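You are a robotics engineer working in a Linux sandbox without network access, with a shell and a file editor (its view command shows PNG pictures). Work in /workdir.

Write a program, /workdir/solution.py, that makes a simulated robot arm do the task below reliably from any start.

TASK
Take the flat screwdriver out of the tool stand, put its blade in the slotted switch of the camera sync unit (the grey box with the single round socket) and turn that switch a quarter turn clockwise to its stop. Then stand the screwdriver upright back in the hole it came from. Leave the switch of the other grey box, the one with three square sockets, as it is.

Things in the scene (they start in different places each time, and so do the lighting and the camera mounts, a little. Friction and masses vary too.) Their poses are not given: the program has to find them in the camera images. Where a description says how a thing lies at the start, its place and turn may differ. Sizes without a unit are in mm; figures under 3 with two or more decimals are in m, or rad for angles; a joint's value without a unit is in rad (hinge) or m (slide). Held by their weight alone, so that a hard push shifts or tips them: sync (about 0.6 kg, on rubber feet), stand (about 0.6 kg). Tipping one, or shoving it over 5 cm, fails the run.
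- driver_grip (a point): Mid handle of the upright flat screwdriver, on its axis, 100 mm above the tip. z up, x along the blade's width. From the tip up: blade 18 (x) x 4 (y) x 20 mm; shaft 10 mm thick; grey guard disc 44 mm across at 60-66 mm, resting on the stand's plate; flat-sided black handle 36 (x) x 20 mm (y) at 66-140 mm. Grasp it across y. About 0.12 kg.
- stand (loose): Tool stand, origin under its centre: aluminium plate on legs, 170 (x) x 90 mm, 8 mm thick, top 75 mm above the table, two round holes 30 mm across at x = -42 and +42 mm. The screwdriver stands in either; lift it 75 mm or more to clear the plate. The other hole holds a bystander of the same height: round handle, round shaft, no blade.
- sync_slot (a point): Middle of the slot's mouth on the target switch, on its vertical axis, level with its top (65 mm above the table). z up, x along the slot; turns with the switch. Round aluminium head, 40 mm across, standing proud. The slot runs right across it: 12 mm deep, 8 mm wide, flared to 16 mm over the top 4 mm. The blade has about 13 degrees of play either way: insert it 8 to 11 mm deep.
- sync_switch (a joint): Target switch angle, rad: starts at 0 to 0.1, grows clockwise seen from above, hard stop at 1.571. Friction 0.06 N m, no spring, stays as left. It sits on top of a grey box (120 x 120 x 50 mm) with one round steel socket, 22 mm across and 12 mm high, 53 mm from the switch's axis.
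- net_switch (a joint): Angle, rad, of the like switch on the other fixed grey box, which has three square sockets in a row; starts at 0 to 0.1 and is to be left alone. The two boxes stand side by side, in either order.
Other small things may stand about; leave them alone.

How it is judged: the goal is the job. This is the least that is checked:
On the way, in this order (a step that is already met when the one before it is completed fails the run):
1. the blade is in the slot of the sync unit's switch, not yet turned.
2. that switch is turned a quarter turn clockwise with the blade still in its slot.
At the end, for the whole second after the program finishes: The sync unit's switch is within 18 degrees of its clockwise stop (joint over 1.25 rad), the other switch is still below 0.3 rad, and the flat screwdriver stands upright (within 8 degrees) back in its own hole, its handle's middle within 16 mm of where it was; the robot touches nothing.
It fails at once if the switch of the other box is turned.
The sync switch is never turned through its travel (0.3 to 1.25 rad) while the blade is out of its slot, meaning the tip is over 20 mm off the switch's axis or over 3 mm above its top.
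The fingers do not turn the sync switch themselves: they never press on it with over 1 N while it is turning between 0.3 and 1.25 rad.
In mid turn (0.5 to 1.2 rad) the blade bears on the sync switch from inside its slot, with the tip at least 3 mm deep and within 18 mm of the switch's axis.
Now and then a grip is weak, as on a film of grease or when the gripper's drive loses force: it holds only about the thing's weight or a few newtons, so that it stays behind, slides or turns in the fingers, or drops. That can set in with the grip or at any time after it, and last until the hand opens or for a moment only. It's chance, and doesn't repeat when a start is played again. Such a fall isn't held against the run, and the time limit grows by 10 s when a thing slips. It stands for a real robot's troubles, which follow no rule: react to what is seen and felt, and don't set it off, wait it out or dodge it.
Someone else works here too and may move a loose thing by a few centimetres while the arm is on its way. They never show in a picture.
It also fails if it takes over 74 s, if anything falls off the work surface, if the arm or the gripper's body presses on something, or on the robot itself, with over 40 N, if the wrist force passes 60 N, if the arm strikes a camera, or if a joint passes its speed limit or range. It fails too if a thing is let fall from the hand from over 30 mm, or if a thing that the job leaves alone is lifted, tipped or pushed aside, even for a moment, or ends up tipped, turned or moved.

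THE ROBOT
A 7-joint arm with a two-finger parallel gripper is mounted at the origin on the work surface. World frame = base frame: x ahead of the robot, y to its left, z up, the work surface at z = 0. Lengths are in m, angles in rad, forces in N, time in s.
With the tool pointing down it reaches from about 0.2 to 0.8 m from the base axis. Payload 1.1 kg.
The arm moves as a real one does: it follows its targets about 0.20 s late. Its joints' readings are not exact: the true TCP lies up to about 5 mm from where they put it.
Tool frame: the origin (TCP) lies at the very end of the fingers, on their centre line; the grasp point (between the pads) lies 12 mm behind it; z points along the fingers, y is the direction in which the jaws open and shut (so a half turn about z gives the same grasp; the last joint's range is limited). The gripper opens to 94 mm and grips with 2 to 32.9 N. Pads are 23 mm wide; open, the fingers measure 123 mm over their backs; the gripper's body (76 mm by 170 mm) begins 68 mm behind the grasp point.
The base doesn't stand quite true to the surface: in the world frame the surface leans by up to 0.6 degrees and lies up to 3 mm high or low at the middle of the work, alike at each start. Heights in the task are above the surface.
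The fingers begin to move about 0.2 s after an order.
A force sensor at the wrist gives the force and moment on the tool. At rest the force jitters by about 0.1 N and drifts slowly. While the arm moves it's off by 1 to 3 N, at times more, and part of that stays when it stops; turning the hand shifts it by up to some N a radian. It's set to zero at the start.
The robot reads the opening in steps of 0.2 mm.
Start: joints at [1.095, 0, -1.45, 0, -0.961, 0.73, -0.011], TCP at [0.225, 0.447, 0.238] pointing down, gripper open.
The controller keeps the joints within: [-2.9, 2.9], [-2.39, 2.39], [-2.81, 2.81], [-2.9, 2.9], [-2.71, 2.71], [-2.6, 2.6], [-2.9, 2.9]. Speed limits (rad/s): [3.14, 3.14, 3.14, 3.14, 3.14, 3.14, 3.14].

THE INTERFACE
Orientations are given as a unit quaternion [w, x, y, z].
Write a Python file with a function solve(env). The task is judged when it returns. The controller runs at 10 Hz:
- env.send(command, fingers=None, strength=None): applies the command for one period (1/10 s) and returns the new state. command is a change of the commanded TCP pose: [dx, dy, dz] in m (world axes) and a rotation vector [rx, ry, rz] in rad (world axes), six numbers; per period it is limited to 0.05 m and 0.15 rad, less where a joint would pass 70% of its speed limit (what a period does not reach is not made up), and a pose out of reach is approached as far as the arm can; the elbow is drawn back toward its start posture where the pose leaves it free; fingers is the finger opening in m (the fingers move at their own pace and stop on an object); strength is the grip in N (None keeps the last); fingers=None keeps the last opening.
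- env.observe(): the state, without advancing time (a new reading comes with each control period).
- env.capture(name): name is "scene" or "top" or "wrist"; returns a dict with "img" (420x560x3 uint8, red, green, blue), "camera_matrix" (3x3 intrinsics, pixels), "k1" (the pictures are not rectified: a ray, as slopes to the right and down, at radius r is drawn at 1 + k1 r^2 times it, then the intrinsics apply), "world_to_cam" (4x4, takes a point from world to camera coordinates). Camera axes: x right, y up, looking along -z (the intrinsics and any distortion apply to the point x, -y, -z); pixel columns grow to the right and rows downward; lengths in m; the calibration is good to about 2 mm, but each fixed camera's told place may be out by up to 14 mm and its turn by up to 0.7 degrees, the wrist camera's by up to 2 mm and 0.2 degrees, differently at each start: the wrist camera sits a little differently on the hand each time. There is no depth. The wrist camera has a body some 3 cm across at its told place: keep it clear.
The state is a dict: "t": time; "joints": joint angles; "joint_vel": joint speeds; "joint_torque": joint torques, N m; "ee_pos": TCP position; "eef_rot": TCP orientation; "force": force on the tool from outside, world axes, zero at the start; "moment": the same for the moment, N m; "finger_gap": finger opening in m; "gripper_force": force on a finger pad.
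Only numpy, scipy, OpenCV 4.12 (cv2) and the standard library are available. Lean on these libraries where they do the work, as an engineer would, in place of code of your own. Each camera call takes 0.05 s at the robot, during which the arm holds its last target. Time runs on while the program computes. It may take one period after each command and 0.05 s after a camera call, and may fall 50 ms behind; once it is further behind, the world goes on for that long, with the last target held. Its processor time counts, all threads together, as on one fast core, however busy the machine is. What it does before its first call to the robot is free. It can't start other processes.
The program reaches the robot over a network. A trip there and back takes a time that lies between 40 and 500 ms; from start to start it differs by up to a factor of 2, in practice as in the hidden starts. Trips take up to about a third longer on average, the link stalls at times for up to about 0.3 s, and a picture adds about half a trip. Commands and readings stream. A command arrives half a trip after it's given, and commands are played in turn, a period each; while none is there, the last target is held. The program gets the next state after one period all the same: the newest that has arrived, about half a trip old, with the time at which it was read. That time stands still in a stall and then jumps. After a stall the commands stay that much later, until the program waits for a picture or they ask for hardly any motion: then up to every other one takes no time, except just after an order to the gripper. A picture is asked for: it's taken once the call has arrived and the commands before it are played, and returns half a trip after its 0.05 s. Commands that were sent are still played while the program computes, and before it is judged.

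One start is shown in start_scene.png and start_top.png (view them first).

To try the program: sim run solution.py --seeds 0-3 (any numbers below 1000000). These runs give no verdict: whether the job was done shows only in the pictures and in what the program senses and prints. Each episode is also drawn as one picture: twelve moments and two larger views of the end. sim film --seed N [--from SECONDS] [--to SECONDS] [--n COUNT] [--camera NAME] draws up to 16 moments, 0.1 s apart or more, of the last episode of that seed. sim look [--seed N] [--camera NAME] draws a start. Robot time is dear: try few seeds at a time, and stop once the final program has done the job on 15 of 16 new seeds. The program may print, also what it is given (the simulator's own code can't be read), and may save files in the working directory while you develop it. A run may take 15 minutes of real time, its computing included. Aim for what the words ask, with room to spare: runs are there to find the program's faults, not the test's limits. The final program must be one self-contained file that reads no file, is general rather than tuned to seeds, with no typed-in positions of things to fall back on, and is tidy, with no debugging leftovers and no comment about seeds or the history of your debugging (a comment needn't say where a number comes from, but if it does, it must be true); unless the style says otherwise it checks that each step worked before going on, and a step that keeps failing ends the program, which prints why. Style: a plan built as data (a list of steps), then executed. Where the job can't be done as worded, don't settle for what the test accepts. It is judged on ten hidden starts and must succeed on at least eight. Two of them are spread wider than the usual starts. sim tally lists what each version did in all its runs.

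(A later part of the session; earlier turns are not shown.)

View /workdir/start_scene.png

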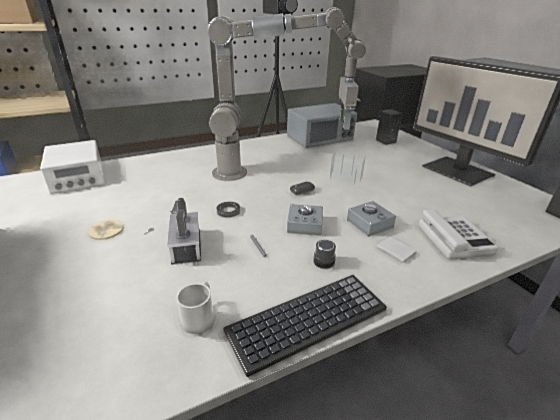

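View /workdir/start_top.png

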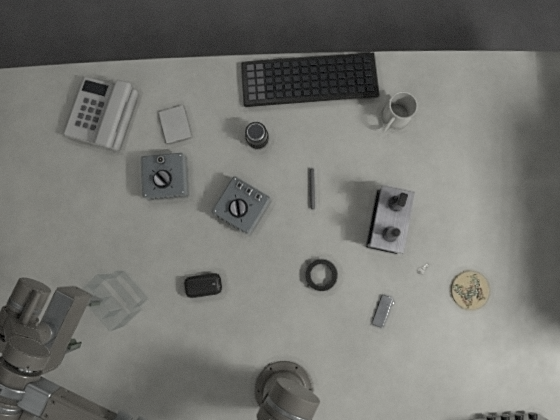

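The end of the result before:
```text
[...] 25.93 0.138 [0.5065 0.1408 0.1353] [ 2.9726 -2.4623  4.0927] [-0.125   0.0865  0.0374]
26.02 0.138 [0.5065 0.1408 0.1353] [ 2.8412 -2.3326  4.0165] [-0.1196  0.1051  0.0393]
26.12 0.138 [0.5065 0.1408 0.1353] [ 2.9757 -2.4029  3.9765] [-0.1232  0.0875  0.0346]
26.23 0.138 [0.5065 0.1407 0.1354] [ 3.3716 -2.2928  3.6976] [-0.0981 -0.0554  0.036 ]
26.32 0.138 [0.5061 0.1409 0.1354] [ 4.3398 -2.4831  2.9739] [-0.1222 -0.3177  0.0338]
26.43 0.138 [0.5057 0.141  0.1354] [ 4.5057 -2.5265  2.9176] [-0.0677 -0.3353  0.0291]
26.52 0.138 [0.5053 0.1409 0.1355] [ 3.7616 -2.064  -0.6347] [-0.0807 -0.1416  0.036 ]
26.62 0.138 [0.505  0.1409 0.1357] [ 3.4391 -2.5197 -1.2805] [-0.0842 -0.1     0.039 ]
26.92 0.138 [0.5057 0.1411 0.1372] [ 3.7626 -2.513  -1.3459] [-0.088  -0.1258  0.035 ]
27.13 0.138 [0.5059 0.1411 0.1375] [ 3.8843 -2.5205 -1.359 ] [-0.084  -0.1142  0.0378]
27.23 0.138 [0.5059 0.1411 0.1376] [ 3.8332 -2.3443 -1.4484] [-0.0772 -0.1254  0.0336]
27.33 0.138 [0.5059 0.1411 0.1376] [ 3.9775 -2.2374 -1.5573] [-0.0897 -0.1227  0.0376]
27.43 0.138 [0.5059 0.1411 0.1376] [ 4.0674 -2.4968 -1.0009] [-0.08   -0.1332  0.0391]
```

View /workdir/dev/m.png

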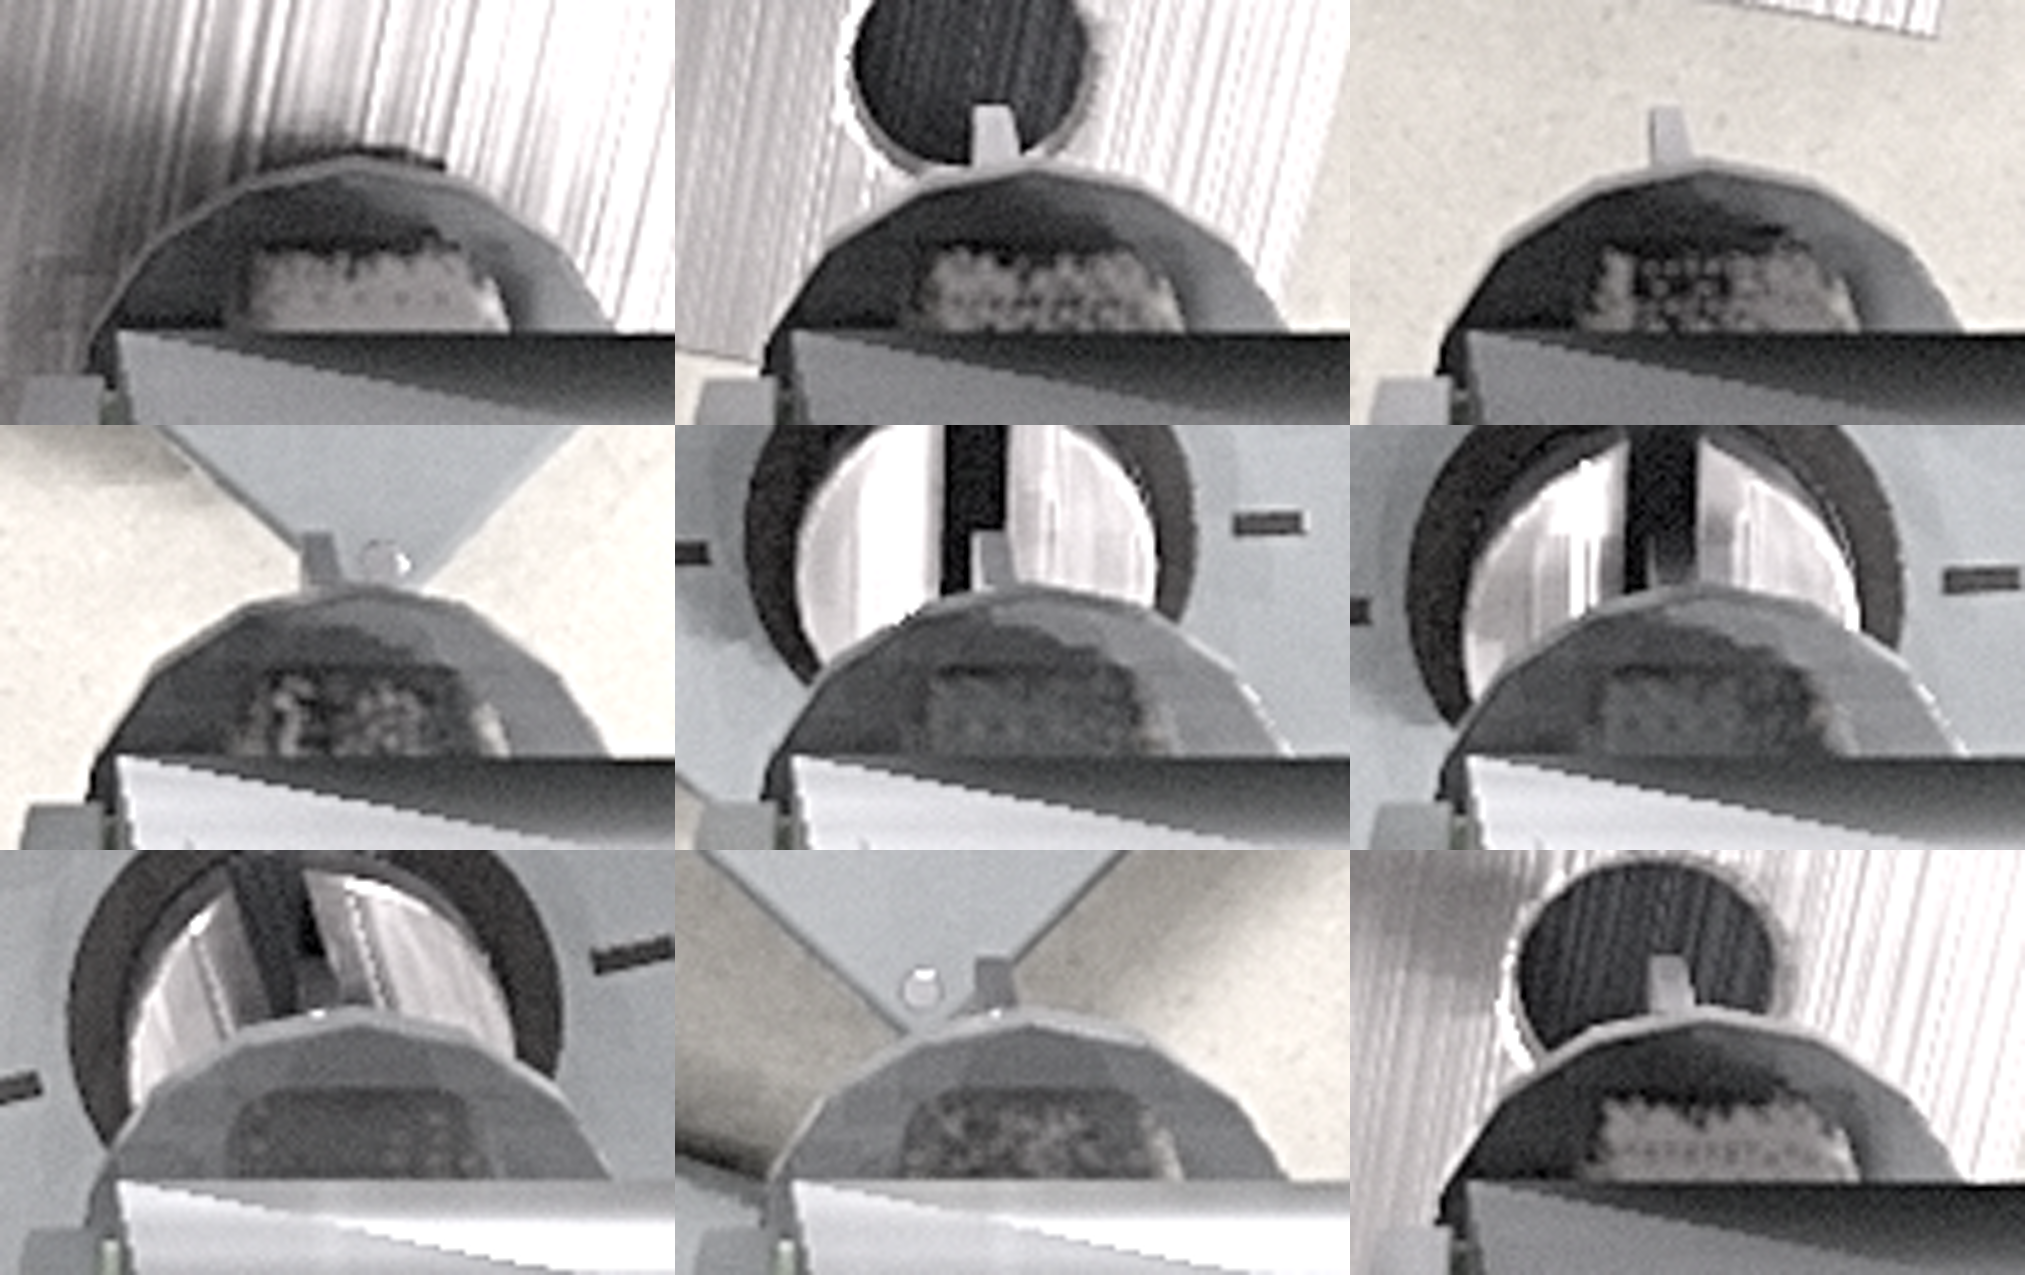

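```bash
cd /workdir; cat > dev/vision.py <<'E'
import cv2
import numpy as np
from scipy import fft
from scipy.optimize import least_squares
from scipy.spatial.transform import Rotation

cv2.setNumThreads(1)

# ---------------------------------------------------------------- the things (m, rad)
PLATE_TOP, HOLE_SPACING, HOLE_RADIUS = 0.075, 0.084, 0.015
DISC_LOW, DISC_HIGH, DISC_RADIUS, TOOL_LENGTH = 0.060, 0.066, 0.022, 0.140
STANDING_TIP = PLATE_TOP - DISC_LOW
BOX_TOP, SWITCH_TOP, SLOT_DEPTH = 0.050, 0.065, 0.012
SWITCH_STOP, BLADE_PLAY = 1.571, np.radians(13)
SLOT_AT_ZERO = np.pi / 4          # the slot's heading from the sockets' side, at switch angle 0


def heading(angle):
    return np.array([np.cos(angle), np.sin(angle), 0.0])


def wrap(angle, period=2 * np.pi):
    return (angle + period / 2) % period - period / 2


# ---------------------------------------------------------------- outlines
# An outline is an array of edge samples, a row each: point (3), tangent (3), sign.
# Closed shapes run anticlockwise seen from above.
DARK, LIGHT, EITHER = 1, -1, 0    # the inside of a shape, compared with its surroundings


def line(a, b, sign, step=0.002):
    a, b = np.asarray(a, float), np.asarray(b, float)
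    length = np.linalg.norm(b - a)
    n = max(1, round(length / step))
    points = a + np.outer((np.arange(n) + 0.5) / n, b - a)
    return np.c_[points, np.tile([*(b - a) / length, sign], (n, 1))]


def circle(radius, z, sign, sides=None, step=0.002):
    sides = sides or round(2 * np.pi * radius / step)
    corners = [radius * heading(a) + [0, 0, z] for a in np.linspace(0, 2 * np.pi, sides + 1)]
    return np.vstack([line(a, b, sign, step) for a, b in zip(corners, corners[1:])])


def rectangle(length, width, z, sign, rounding=0.0, step=0.002):
    x, y, r = length / 2, width / 2, rounding
    half = np.vstack([line([x, r - y, z], [x, y - r, z], sign, step),
                      line([x - r, y, z], [r - x, y, z], sign, step)])
    return np.vstack([half, placed(half, yaw=np.pi)])


def placed(outline, x=0.0, y=0.0, z=0.0, yaw=0.0):
    c, s = np.cos(yaw), np.sin(yaw)
    return transformed(outline, np.array([[c, -s, 0], [s, c, 0], [0, 0, 1]]), [x, y, z])


def transformed(outline, matrix, shift):
    return np.c_[outline[:, :3] @ matrix.T + shift, outline[:, 3:6] @ matrix.T, outline[:, 6]]


# Boxes: origin on the table under the switch, x toward the sockets.
RING = circle(0.027, BOX_TOP + 0.001, DARK)
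HEAD = circle(0.020, SWITCH_TOP, LIGHT)
HEAD = HEAD[np.abs(HEAD[:, 1]) > 0.009]
SLOT = rectangle(0.036, 0.008, SWITCH_TOP - 0.004, DARK, step=0.001)
SLOT = SLOT[np.abs(SLOT[:, 3]) > 0.5]
TICKS = np.vstack([placed(placed(rectangle(0.009, 0.003, BOX_TOP, DARK, step=0.001), x=0.035), yaw=a)
                   for a in SLOT_AT_ZERO + np.arange(4) * np.pi / 2])
LID = placed(rectangle(0.120, 0.120, BOX_TOP, EITHER, 0.006, 0.005), x=0.012)
ROUND_SOCKET = placed(circle(0.0072, BOX_TOP + 0.012, DARK, step=0.001), x=0.053)
SQUARE_SOCKETS = np.vstack([placed(rectangle(0.012, 0.009, BOX_TOP + 0.010, DARK), x=0.055, y=y)
                            for y in (-0.030, 0, 0.030)])

# Stand and tools: origin on the table under the stand's centre, or under the tool.
PLATE = rectangle(0.170, 0.090, PLATE_TOP, EITHER, step=0.004)
DISC = circle(0.0217, STANDING_TIP + DISC_HIGH, DARK)
FLAT_TOP = rectangle(0.036, 0.020, STANDING_TIP + TOOL_LENGTH - 0.002, DARK, 0.003, 0.001)
ROUND_TOP = circle(0.012, STANDING_TIP + TOOL_LENGTH - 0.002, DARK, step=0.001)
HOLE = circle(HOLE_RADIUS, PLATE_TOP - 0.004, DARK, step=0.001)


# ---------------------------------------------------------------- pictures
class View:
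    """One calibrated picture, in which outlines can be searched for and fitted."""

    def __init__(self, shot, hidden=()):
        self.colour = shot["img"]
        self.grey = cv2.cvtColor(shot["img"], cv2.COLOR_RGB2GRAY).astype(np.float32)
        self.smooth = cv2.GaussianBlur(self.grey, (0, 0), 0.7)
        self.intrinsics, self.k1 = np.asarray(shot["camera_matrix"], float), shot["k1"]
        to_camera = np.diag([1.0, -1, -1, 1]) @ shot["world_to_cam"]
        self.matrix, self.shift = to_camera[:3, :3], to_camera[:3, 3]
        self.eye = -self.matrix.T @ self.shift
        self.clear = np.zeros_like(self.grey)
        self.clear[3:-3, 3:-3] = 1
        for left, top, right, bottom in hidden:
            self.clear[top:bottom, left:right] = 0

    def project(self, points):
        local = np.asarray(points) @ self.matrix.T + self.shift
        slopes = local[..., :2] / np.maximum(local[..., 2:], 1e-3)
        radius2 = np.minimum((slopes ** 2).sum(-1, keepdims=True), 1.5)
        return slopes * (1 + self.k1 * radius2) * np.diag(self.intrinsics)[:2] + self.intrinsics[:2, 2]

    @staticmethod
    def sample(image, pixels):
        return cv2.remap(image, np.atleast_3d(pixels).astype(np.float32), None, cv2.INTER_LINEAR)

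    def edge_field(self, xs, ys, z):
        """Edge directions on a level grid as complex numbers, of length near 1 at a clear edge."""
        grid = np.stack([*np.meshgrid(xs, ys), np.full((len(ys), len(xs)), z)], -1)
        pixels = self.project(grid)
        middle = pixels[len(ys) // 2, len(xs) // 2:][:2]
        blur = max(0.5, 0.5 * np.linalg.norm(middle[1] - middle[0]))
        level = np.log(self.sample(cv2.GaussianBlur(self.grey, (0, 0), blur), pixels) + 20)
        slope = (cv2.Sobel(level, cv2.CV_32F, 1, 0) + 1j * cv2.Sobel(level, cv2.CV_32F, 0, 1)) / 8
        slope *= cv2.erode(self.sample(self.clear, pixels), np.ones((3, 3))) > 0.99
        return slope / np.hypot(np.abs(slope), 0.04)

    def search(self, outline, centre, reach, cell, yaws=(0.0,), count=1, apart=0.03):
        """The best places of a level outline within reach of centre, as (score, x, y, yaw)."""
        margin = int(np.hypot(*outline[:, :2].T).max() / cell) + 2
        inner = np.ceil(np.broadcast_to(reach, 2) / cell).astype(int)
        xs, ys = (centre[i] + cell * np.arange(-inner[i] - margin, inner[i] + margin + 1) for i in (0, 1))
        shape = fft.next_fast_len(len(ys)), fft.next_fast_len(len(xs))
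        heights = np.round(outline[:, 2] / 0.012)
        layers = []
        for height in np.unique(heights):
            field = self.edge_field(xs, ys, outline[heights == height, 2].mean())
            for signed in (True, False):
                rows = (heights == height) & ((outline[:, 6] != EITHER) == signed)
                if rows.any():
                    layers.append((rows, signed, fft.fft2(field if signed else field ** 2, shape)))
        scores = []
        for yaw in yaws:
            turned = placed(outline, yaw=yaw)
            cells = np.round(turned[:, :2] / cell).astype(int)
            normals = turned[:, 4] - 1j * turned[:, 3]
            spectrum = 0
            for rows, signed, field in layers:
                kernel = np.zeros(shape, np.complex64)
                weights = normals[rows] * turned[rows, 6] if signed else normals[rows] ** 2
                np.add.at(kernel, (cells[rows, 1], cells[rows, 0]), weights)
                spectrum = spectrum + field * fft.fft2(kernel).conj()
            scores.append(fft.ifft2(spectrum).real[margin:len(ys) - margin, margin:len(xs) - margin])
        scores = np.array(scores) / len(outline)
        best, best_yaw, found = scores.max(0), scores.argmax(0), []
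        for _ in range(count):
            _, score, _, (i, j) = cv2.minMaxLoc(best)
            found.append((score, xs[i + margin], ys[j + margin], yaws[best_yaw[j, i]]))
            cv2.circle(best, (i, j), int(apart / cell), -1, -1)
        return found

    def edges(self, outline, span):
        """Look across each sample for its edge: pixel, normal, offset to the edge, found, in sight."""
        pixels = self.project(outline[:, :3])
        along = self.project(outline[:, :3] + 1e-4 * outline[:, 3:6]) - pixels
        along /= np.linalg.norm(along, axis=1, keepdims=True) + 1e-12
        normals = along[:, ::-1] * [-1, 1]
        offsets = np.arange(-span - 1, span + 1.01, 0.5)
        across = pixels[:, None] + offsets[:, None] * normals[:, None]
        profile = sum(self.sample(self.smooth, across + k * along[:, None]) for k in (-1, 0, 1)) / 3
        slope = profile[:, 2:] - profile[:, :-2]
        slope = np.where(outline[:, 6:] == EITHER, np.abs(slope), slope * outline[:, 6:])
        peak = (slope[:, 1:-1] >= slope[:, :-2]) & (slope[:, 1:-1] > slope[:, 2:])
        nearness = np.exp(-0.5 * (offsets[2:-2] / span) ** 2)
        rows, k = np.arange(len(outline)), np.argmax(peak * slope[:, 1:-1] * nearness, axis=1)
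        before, top, after = slope[rows, k], slope[rows, k + 1], slope[rows, k + 2]
        offset = offsets[k + 2] + 0.25 * (before - after) / np.minimum(before - 2 * top + after, -1e-6)
        in_sight = self.sample(self.clear, across).min(1) > 0.99
        found = in_sight & peak[rows, k] & (top > 1.2 + 0.015 * profile.mean(1))
        return pixels, normals, offset, found, in_sight

    def support(self, outline, within=1.2):
        """The share of an outline that lies on edges; what is out of sight counts at most half."""
        _, _, offset, found, in_sight = self.edges(outline, 2)
        return (found & (np.abs(offset) < within)).sum() / max(in_sight.sum(), len(outline) / 2)

    def fit(self, model, guess, spread, spans=(5, 3, 2)):
        """Parameters that lay model(parameters) on the edges, given a guess good to about spread."""
        guess, spread = np.asarray(guess, float), np.asarray(spread, float)
        change = np.zeros(len(guess))
        for span in spans:
            pixels, normals, offset, found, _ = self.edges(model(guess + change * spread), span)
            targets, normals = (pixels + offset[:, None] * normals)[found], normals[found]

            def misfit(c):
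                pixels = self.project(model(guess + c * spread)[found, :3])
                distance = ((pixels - targets) * normals).sum(1)
                return np.r_[np.arcsinh(distance * 4 / span), c]

            change = least_squares(misfit, change, max_nfev=6).x
        return guess + change * spread
E
cd dev; cat > t1.py <<'E'
import pickle,time
from vision import *
np.set_printoptions(precision=4,suppress=True,linewidth=160)
def draw(v,o,k=3,img=None):
    im=cv2.resize(v.colour[...,::-1],None,fx=k,fy=k,interpolation=cv2.INTER_CUBIC) if img is None else img
    for p in v.project(o[:,:3]): cv2.circle(im,tuple(np.round((p+.5)*k-.5).astype(int).tolist()),1,(0,0,255),-1)
    return im
if __name__=='__main__':
  _,a=pickle.load(open('p1.pkl','rb')); _,b=pickle.load(open('p2.pkl','rb'))
  ims=[]
  for c,s in [a[1],a[2],a[3],b[8],b[9],b[11],b[12]]:
    v=View(c,[(0,240,560,420),(245,195,365,240)]); t=time.process_time()
    r=v.search(np.vstack([RING,TICKS,ROUND_SOCKET]),(.51,.14),.05,.0015,np.arange(-.7,0,.06))[0]
    t1=time.process_time()
    def box(p): return placed(np.vstack([RING,TICKS,ROUND_SOCKET]),*p[:4])
    p=v.fit(box,[r[1],r[2],0,r[3]],[.005,.005,.005,.1])
    t2=time.process_time()
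    def m(q): return placed(np.vstack([circle(q[4],.051,1,100),*[placed(placed(rectangle(.009,.003,.05,1,step=.001),x=.035),yaw=a) for a in np.pi/4+np.arange(4)*np.pi/2],placed(ROUND_SOCKET,x=q[5]),placed(LID,x=q[6])]),*q[:4])
    q=v.fit(m,[*p,.027,0,0],[.005,.005,.005,.1,.003,.003,.003])
    sl=v.search(np.vstack([SLOT,HEAD]),p,.002,.001,np.arange(0,np.pi,.05))[0]
    f=lambda w: placed(np.vstack([SLOT,HEAD]),*w)
    w=v.fit(f,[*p[:3],sl[3]],[.002,.002,.002,.1],(3,2))
    print(np.array(r),p,q[2:],w,[round(v.support(placed(o,*p)),2) for o in (RING,TICKS,ROUND_SOCKET,LID)],round(t1-t,3),round(t2-t1,3))
    ims.append(draw(v,np.vstack([box(p),placed(LID,*p),f(w)]))[:750,450:1400])
  c,s=a[0]; v=View(c); r=v.search(np.vstack([RING,TICKS,SQUARE_SOCKETS]),(.51,.31),.05,.0015,np.arange(-.3,.5,.06))[0]
  p=v.fit(lambda p:placed(np.vstack([RING,TICKS]),*p),[r[1],r[2],0,r[3]],[.005,.005,.005,.1]); print(p)
  ims.append(draw(v,placed(np.vstack([RING,TICKS,SQUARE_SOCKETS,LID]),*p))[:750,450:1400])
  cv2.imwrite('m.png',np.vstack([np.hstack([ims[1],ims[2]]),np.hstack([ims[5],ims[7]])]))
E
python3 t1.py
```

View /workdir/dev/m.png

```text
[ 0.8857  0.5055  0.1415 -0.34  ] [ 0.5062  0.1412  0.0037 -0.3424] [-0.0031 -0.3426  0.0275  0.0016  0.0011] [0.5062 0.1412 0.0042 0.3704] [np.float64(1.0), np.float64(0.99), np.float64(1.0), np.float64(0.56)] 0.043 0.038
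[ 0.7124  0.5055  0.14   -0.34  ] [ 0.5063  0.1413  0.0045 -0.3403] [ 0.0008 -0.3418  0.0273  0.0012  0.0003] [0.5062 0.1413 0.0045 0.3718] [np.float64(1.0), np.float64(1.0), np.float64(1.0), np.float64(0.02)] 0.038 0.035
[ 0.9392  0.5055  0.1415 -0.34  ] [ 0.5055  0.1417  0.0038 -0.3424] [-0.0004 -0.3425  0.0272  0.0011  0.0007] [0.5054 0.1416 0.0043 0.3714] [np.float64(1.0), np.float64(1.0), np.float64(1.0), np.float64(0.47)] 0.034 0.034
[ 0.8786  0.5055  0.14   -0.34  ] [ 0.5063  0.1411  0.0039 -0.3419] [-0.0029 -0.3424  0.0275  0.0016  0.0012] [0.5062 0.1411 0.0043 0.372 ] [np.float64(1.0), np.float64(0.98), np.float64(1.0), np.float64(0.46)] 0.037 0.035
[ 0.4585  0.5055  0.1415 -0.34  ] [ 0.506   0.1416  0.0043 -0.3404] [-0.0022 -0.3408  0.0276  0.0015  0.0014] [0.5055 0.1416 0.0032 0.3692] [np.float64(0.71), np.float64(0.85), np.float64(1.0), np.float64(0.73)] 0.038 0.034
[ 0.4265  0.5055  0.1415 -0.34  ] [ 0.5057  0.1409  0.0049 -0.3475] [ 0.0025 -0.344   0.0272  0.0007  0.0003] [0.5057 0.1409 0.0049 2.75  ] [np.float64(0.52), np.float64(0.85), np.float64(1.0), np.float64(0.73)] 0.039 0.034
[ 0.8903  0.5055  0.14   -0.34  ] [ 0.5057  0.1405  0.0039 -0.3471] [-0.0002 -0.3472  0.0272  0.0011  0.0006] [0.5057 0.1406 0.0038 2.0841] [np.float64(1.0), np.float64(1.0), np.float64(1.0), np.float64(0.52)] 0.036 0.035
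[0.508  0.3183 0.0039 0.0935]
```

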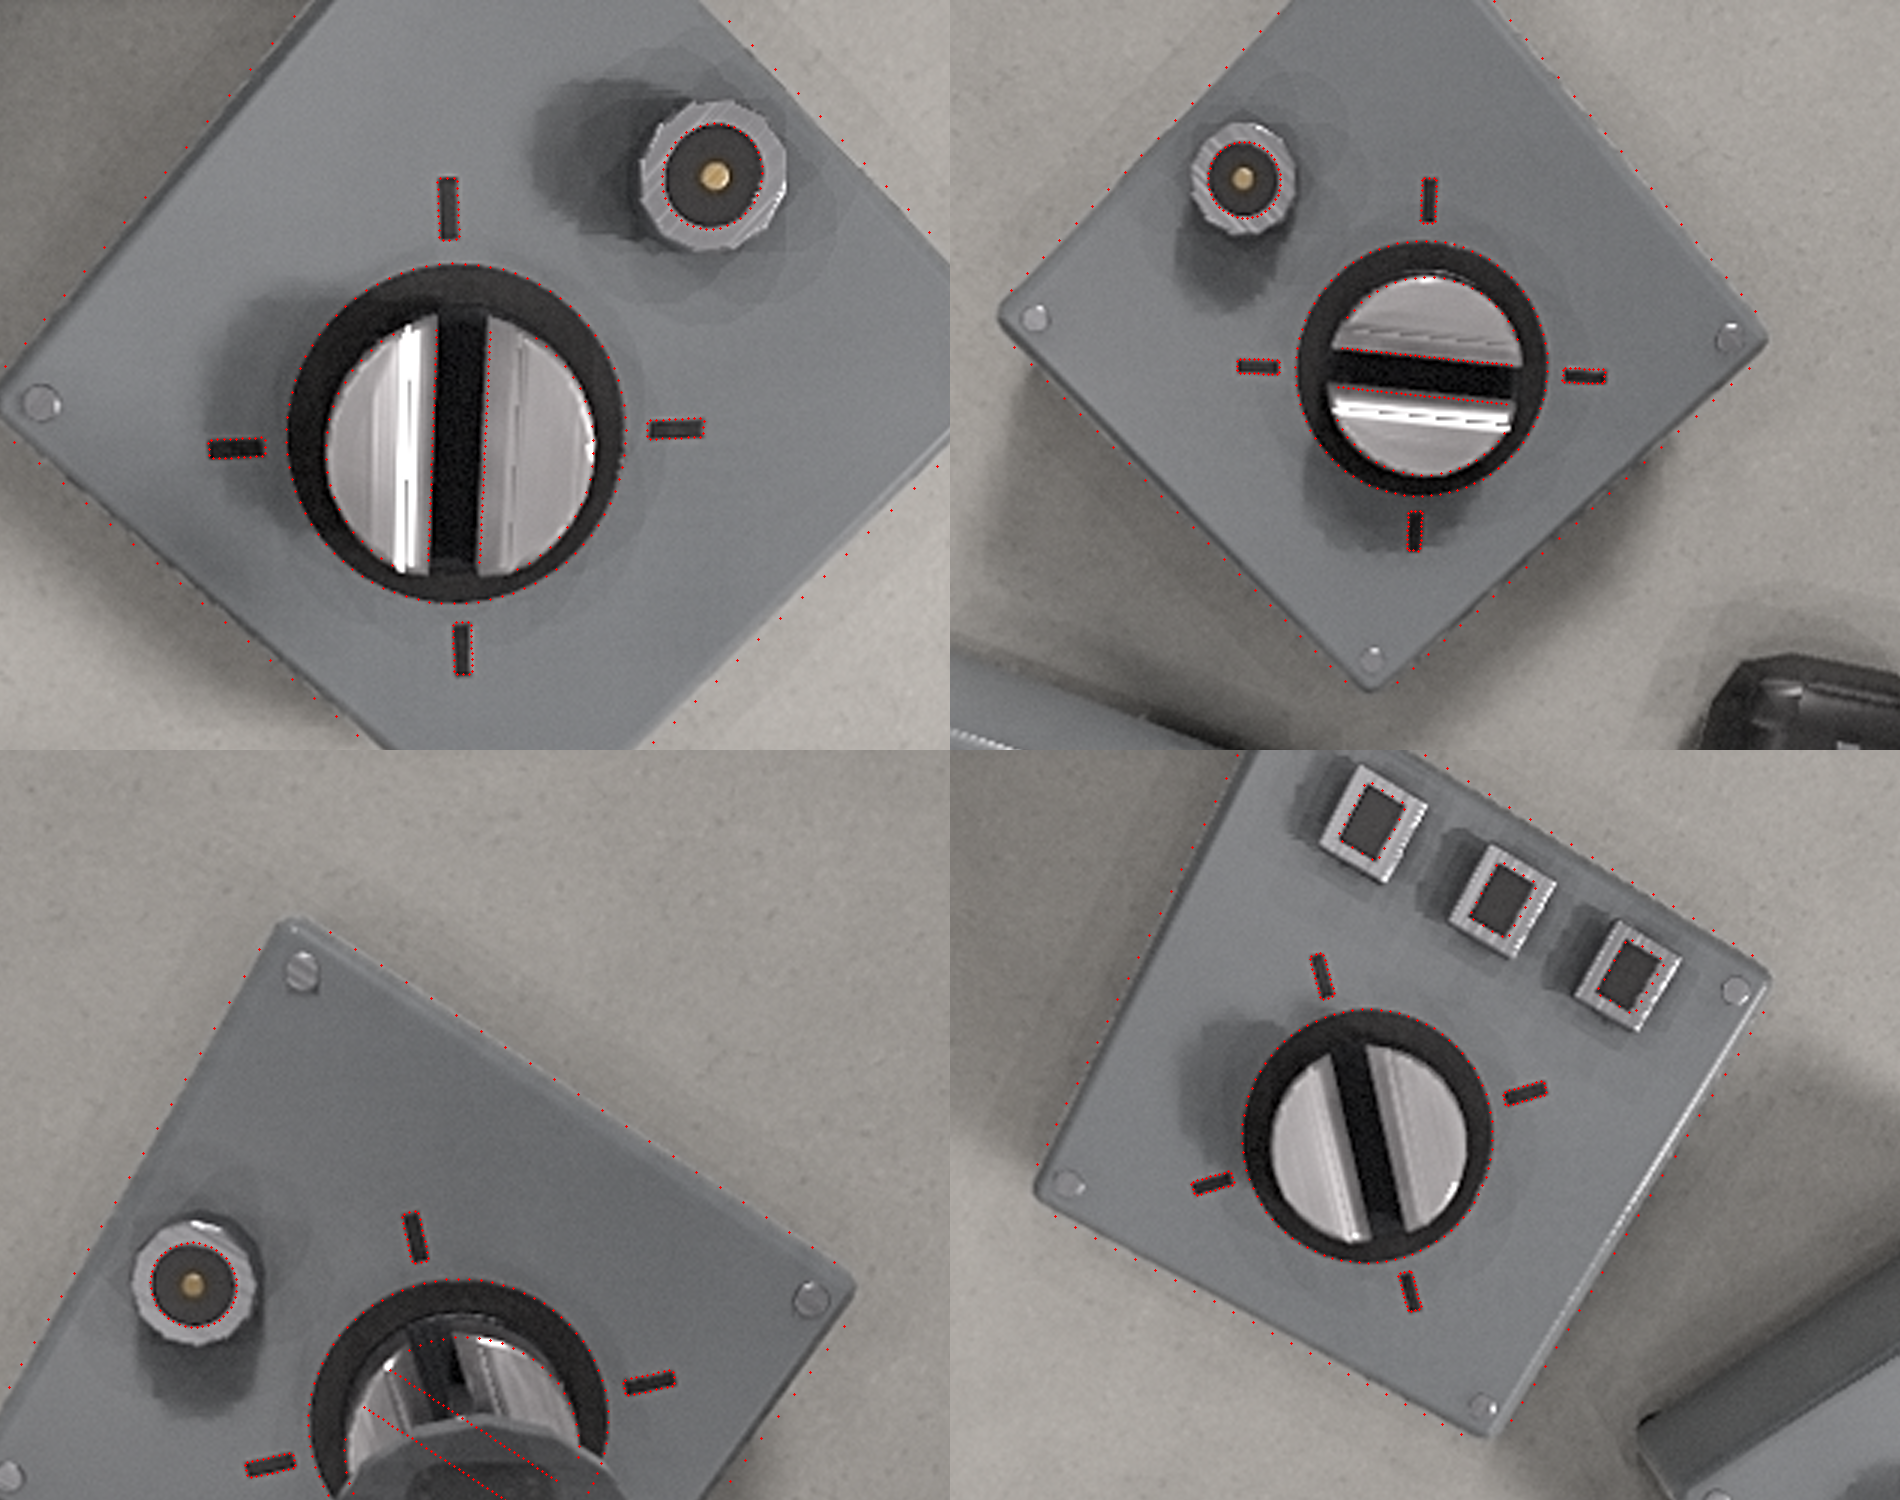

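```bash
cd /workdir/dev; sed -i 's/rectangle(0.012, 0.009, BOX_TOP + 0.010, DARK), x=0.055/rectangle(0.009, 0.012, BOX_TOP + 0.010, DARK), x=0.0545/; s/^LID = .*/LID = placed(rectangle(0.119, 0.119, BOX_TOP - 0.002, DARK, 0.006, 0.005), x=0.012)/' vision.py
cat > t2.py <<'E'
import pickle,time,glob,sys
from vision import *
from t1 import draw
np.set_printoptions(precision=3,suppress=True,linewidth=200)
cal=pickle.load(open('start_1799217252220.pkl','rb'))['top']
SW=np.vstack([RING,HEAD,SLOT[::2]])
TOOLS=np.vstack([placed(o,x=x) for x in (-.042,.042) for o in (DISC,circle(.013,.153,DARK))])
ims=[]
for s in range(60):
    v=View(dict(cal,img=cv2.imread(f'top/{s}.png')[...,::-1].copy())); t=time.process_time()
    sw=v.search(SW,(.5,0),(.3,.55),.003,np.arange(0,np.pi,np.pi/8),3,.08)
    t1=time.process_time()
    st=v.search(np.vstack([TOOLS,PLATE]),(.5,0),(.3,.55),.004,np.arange(0,np.pi,np.pi/20),2,.06)
    t2=time.process_time()
    res=[];O=[placed(np.vstack([TOOLS,PLATE]),*st[0][1:3],0,st[0][3])]
    for _,x,y,a in sw[:2]:
        b=v.search(np.vstack([SW,placed(LID,yaw=-np.pi/4)]),(x,y),.004,.002,np.r_[np.arange(-.4,.4,.05)+a,np.arange(-.4,.4,.05)+a+np.pi])[0]
        body=np.vstack([RING,LID])
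        p=v.fit(lambda p:placed(body,*p),[b[1],b[2],0,b[3]-np.pi/4],[.003,.003,.01,.1],(2,1.5))
        r=[v.search(o,p,.002,.001,[p[3]])[0][0] for o in (ROUND_SOCKET,SQUARE_SOCKETS)]
        res+=r; O.append(placed(np.vstack([body,ROUND_SOCKET if r[0]>r[1] else SQUARE_SOCKETS]),*p))
    print(s,np.array(sw)[:,0],np.array(st)[:,0],np.array(res),round(t1-t,2),round(t2-t1,2),round(time.process_time()-t2,2))
    im=v.colour[...,::-1].copy()
    for p in v.project(np.vstack(O)[:,:3]): im[int(round(p[1])),int(round(p[0]))]=(0,0,255)
    ims.append(im[70:310,90:470])
cv2.imwrite('m.png',np.vstack([np.hstack(ims[i*5:i*5+5]) for i in range(6)]))
cv2.imwrite('m2.png',np.vstack([np.hstack(ims[i*5:i*5+5]) for i in range(6,12)]))
E
python3 t2.py
```

View /workdir/dev/m.png

```text
0 [0.961 0.905 0.491] [0.698 0.385] [0.364 0.449 0.475 0.385] 0.13 0.25 0.16
1 [0.917 0.888 0.46 ] [0.663 0.402] [0.241 0.079 0.268 0.224] 0.07 0.1 0.07
2 [0.964 0.813 0.479] [0.709 0.377] [0.409 0.238 0.442 0.392] 0.05 0.09 0.07
3 [0.974 0.892 0.519] [0.696 0.375] [0.212 0.13  0.299 0.154] 0.05 0.12 0.1
4 [0.95  0.906 0.515] [0.682 0.421] [0.157 0.171 0.451 0.438] 0.11 0.2 0.16
5 [0.92  0.885 0.492] [0.739 0.387] [0.338 0.401 0.786 0.267] 0.1 0.19 0.14
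6 [0.879 0.815 0.468] [0.655 0.405] [0.809 0.248 0.457 0.384] 0.11 0.19 0.13
7 [0.895 0.826 0.501] [0.693 0.427] [0.211 0.412 0.536 0.364] 0.1 0.18 0.13
8 [0.916 0.845 0.472] [0.675 0.41 ] [0.853 0.188 0.424 0.416] 0.1 0.21 0.15
9 [0.925 0.904 0.466] [0.661 0.376] [0.335 0.197 0.638 0.18 ] 0.11 0.19 0.15
10 [0.958 0.896 0.495] [0.705 0.4  ] [0.363 0.356 0.178 0.421] 0.12 0.25 0.15
11 [0.953 0.857 0.481] [0.708 0.39 ] [0.717 0.107 0.127 0.348] 0.1 0.18 0.13
12 [0.963 0.862 0.452] [0.668 0.377] [0.247 0.388 0.878 0.261] 0.13 0.21 0.14
13 [0.952 0.883 0.442] [0.667 0.353] [0.212 0.405 0.729 0.237] 0.11 0.19 0.14
14 [0.934 0.876 0.463] [0.673 0.396] [0.386 0.53  0.883 0.236] 0.11 0.22 0.15
15 [0.946 0.882 0.467] [0.627 0.354] [0.742 0.204 0.082 0.092] 0.13 0.21 0.14
16 [0.963 0.888 0.499] [0.716 0.363] [0.441 0.543 0.511 0.102] 0.05 0.16 0.15
17 [0.918 0.911 0.442] [0.744 0.37 ] [0.375 0.37  0.403 0.342] 0.13 0.24 0.16
18 [0.943 0.864 0.494] [0.645 0.379] [0.152 0.308 0.421 0.06 ] 0.13 0.23 0.13
19 [0.906 0.898 0.498] [0.672 0.397] [0.074 0.319 0.782 0.19 ] 0.13 0.25 0.17
20 [0.938 0.814 0.458] [0.666 0.405] [0.182 0.442 0.855 0.271] 0.13 0.26 0.17
21 [0.877 0.79  0.457] [0.725 0.408] [0.456 0.265 0.381 0.384] 0.11 0.19 0.14
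22 [0.918 0.898 0.506] [0.709 0.445] [0.434 0.154 0.527 0.455] 0.13 0.23 0.15
23 [0.943 0.781 0.501] [0.774 0.434] [0.8   0.224 0.395 0.154] 0.11 0.2 0.14
24 [0.95  0.848 0.506] [0.701 0.454] [0.138 0.471 0.418 0.201] 0.11 0.19 0.13
25 [0.927 0.905 0.452] [0.657 0.355] [0.596 0.14  0.385 0.203] 0.11 0.19 0.13
26 [0.928 0.903 0.46 ] [0.664 0.373] [0.507 0.491 0.762 0.188] 0.05 0.1 0.08
27 [0.948 0.859 0.507] [0.712 0.362] [0.412 0.331 0.425 0.225] 0.06 0.1 0.09
28 [0.94  0.936 0.522] [0.679 0.523] [0.447 0.328 0.324 0.316] 0.15 0.24 0.16
29 [0.934 0.895 0.534] [0.622 0.388] [0.147 0.488 0.222 0.295] 0.11 0.19 0.14
30 [0.964 0.907 0.484] [0.668 0.398] [0.866 0.285 0.139 0.478] 0.13 0.24 0.16
31 [0.937 0.899 0.471] [0.715 0.393] [0.514 0.433 0.001 0.11 ] 0.13 0.26 0.16
32 [0.922 0.861 0.483] [0.686 0.418] [0.369 0.247 0.828 0.222] 0.1 0.24 0.14
33 [0.92  0.876 0.474] [0.766 0.393] [0.478 0.373 0.245 0.16 ] 0.11 0.2 0.13
34 [0.891 0.867 0.458] [0.662 0.464] [0.405 0.239 0.252 0.27 ] 0.13 0.26 0.16
35 [0.93  0.903 0.436] [0.666 0.348] [0.776 0.21  0.199 0.426] 0.13 0.21 0.14
36 [0.942 0.907 0.45 ] [0.675 0.342] [0.798 0.222 0.344 0.48 ] 0.11 0.2 0.14
37 [0.947 0.943 0.478] [0.73  0.437] [0.292 0.337 0.265 0.329] 0.19 0.23 0.13
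38 [0.962 0.916 0.471] [0.673 0.36 ] [0.792 0.252 0.363 0.468] 0.11 0.17 0.14
39 [0.913 0.851 0.492] [0.701 0.412] [0.209 0.212 0.283 0.073] 0.11 0.19 0.13
40 [0.934 0.925 0.483] [0.709 0.422] [0.273 0.434 0.697 0.251] 0.12 0.2 0.13
41 [0.884 0.854 0.457] [0.785 0.405] [0.201 0.186 0.23  0.177] 0.09 0.16 0.12
42 [0.862 0.817 0.423] [0.678 0.366] [0.815 0.244 0.404 0.362] 0.09 0.2 0.15
43 [0.955 0.822 0.524] [0.726 0.385] [0.749 0.223 0.559 0.344] 0.11 0.2 0.16
44 [0.92  0.899 0.478] [0.687 0.356] [0.748 0.182 0.343 0.471] 0.12 0.22 0.13
45 [0.907 0.817 0.514] [0.744 0.384] [0.271 0.343 0.319 0.253] 0.11 0.2 0.14
46 [0.884 0.855 0.484] [0.673 0.418] [0.77  0.171 0.197 0.347] 0.11 0.2 0.13
47 [0.936 0.911 0.5  ] [0.725 0.376] [0.477 0.373 0.426 0.424] 0.11 0.24 0.17
48 [0.919 0.872 0.492] [0.693 0.396] [0.855 0.162 0.284 0.443] 0.12 0.21 0.13
49 [0.919 0.915 0.481] [0.631 0.357] [0.824 0.22  0.407 0.252] 0.1 0.18 0.13
50 [0.831 0.814 0.453] [0.718 0.399] [0.357 0.427 0.364 0.141] 0.11 0.21 0.15
51 [0.903 0.813 0.455] [0.631 0.422] [0.38  0.251 0.371 0.073] 0.12 0.2 0.14
52 [0.927 0.855 0.457] [0.698 0.442] [0.362 0.293 0.579 0.42 ] 0.12 0.2 0.15
53 [0.949 0.878 0.463] [0.74  0.397] [0.19  0.588 0.427 0.104] 0.11 0.21 0.12
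54 [0.945 0.831 0.43 ] [0.665 0.344] [0.196 0.315 0.83  0.223] 0.09 0.12 0.07
55 [0.918 0.887 0.507] [0.697 0.369] [0.078 0.314 0.534 0.077] 0.07 0.14 0.11
56 [0.968 0.912 0.47 ] [0.683 0.394] [0.846 0.257 0.084 0.13 ] 0.08 0.2 0.13
57 [0.923 0.894 0.51 ] [0.694 0.365] [0.821 0.301 0.428 0.217] 0.12 0.23 0.14
58 [0.941 0.888 0.477] [0.679 0.44 ] [0.382 0.417 0.705 0.201] 0.13 0.23 0.14
59 [0.876 0.823 0.471] [0.695 0.38 ] [0.309 0.32  0.821 0.209] 0.11 0.18 0.13
```

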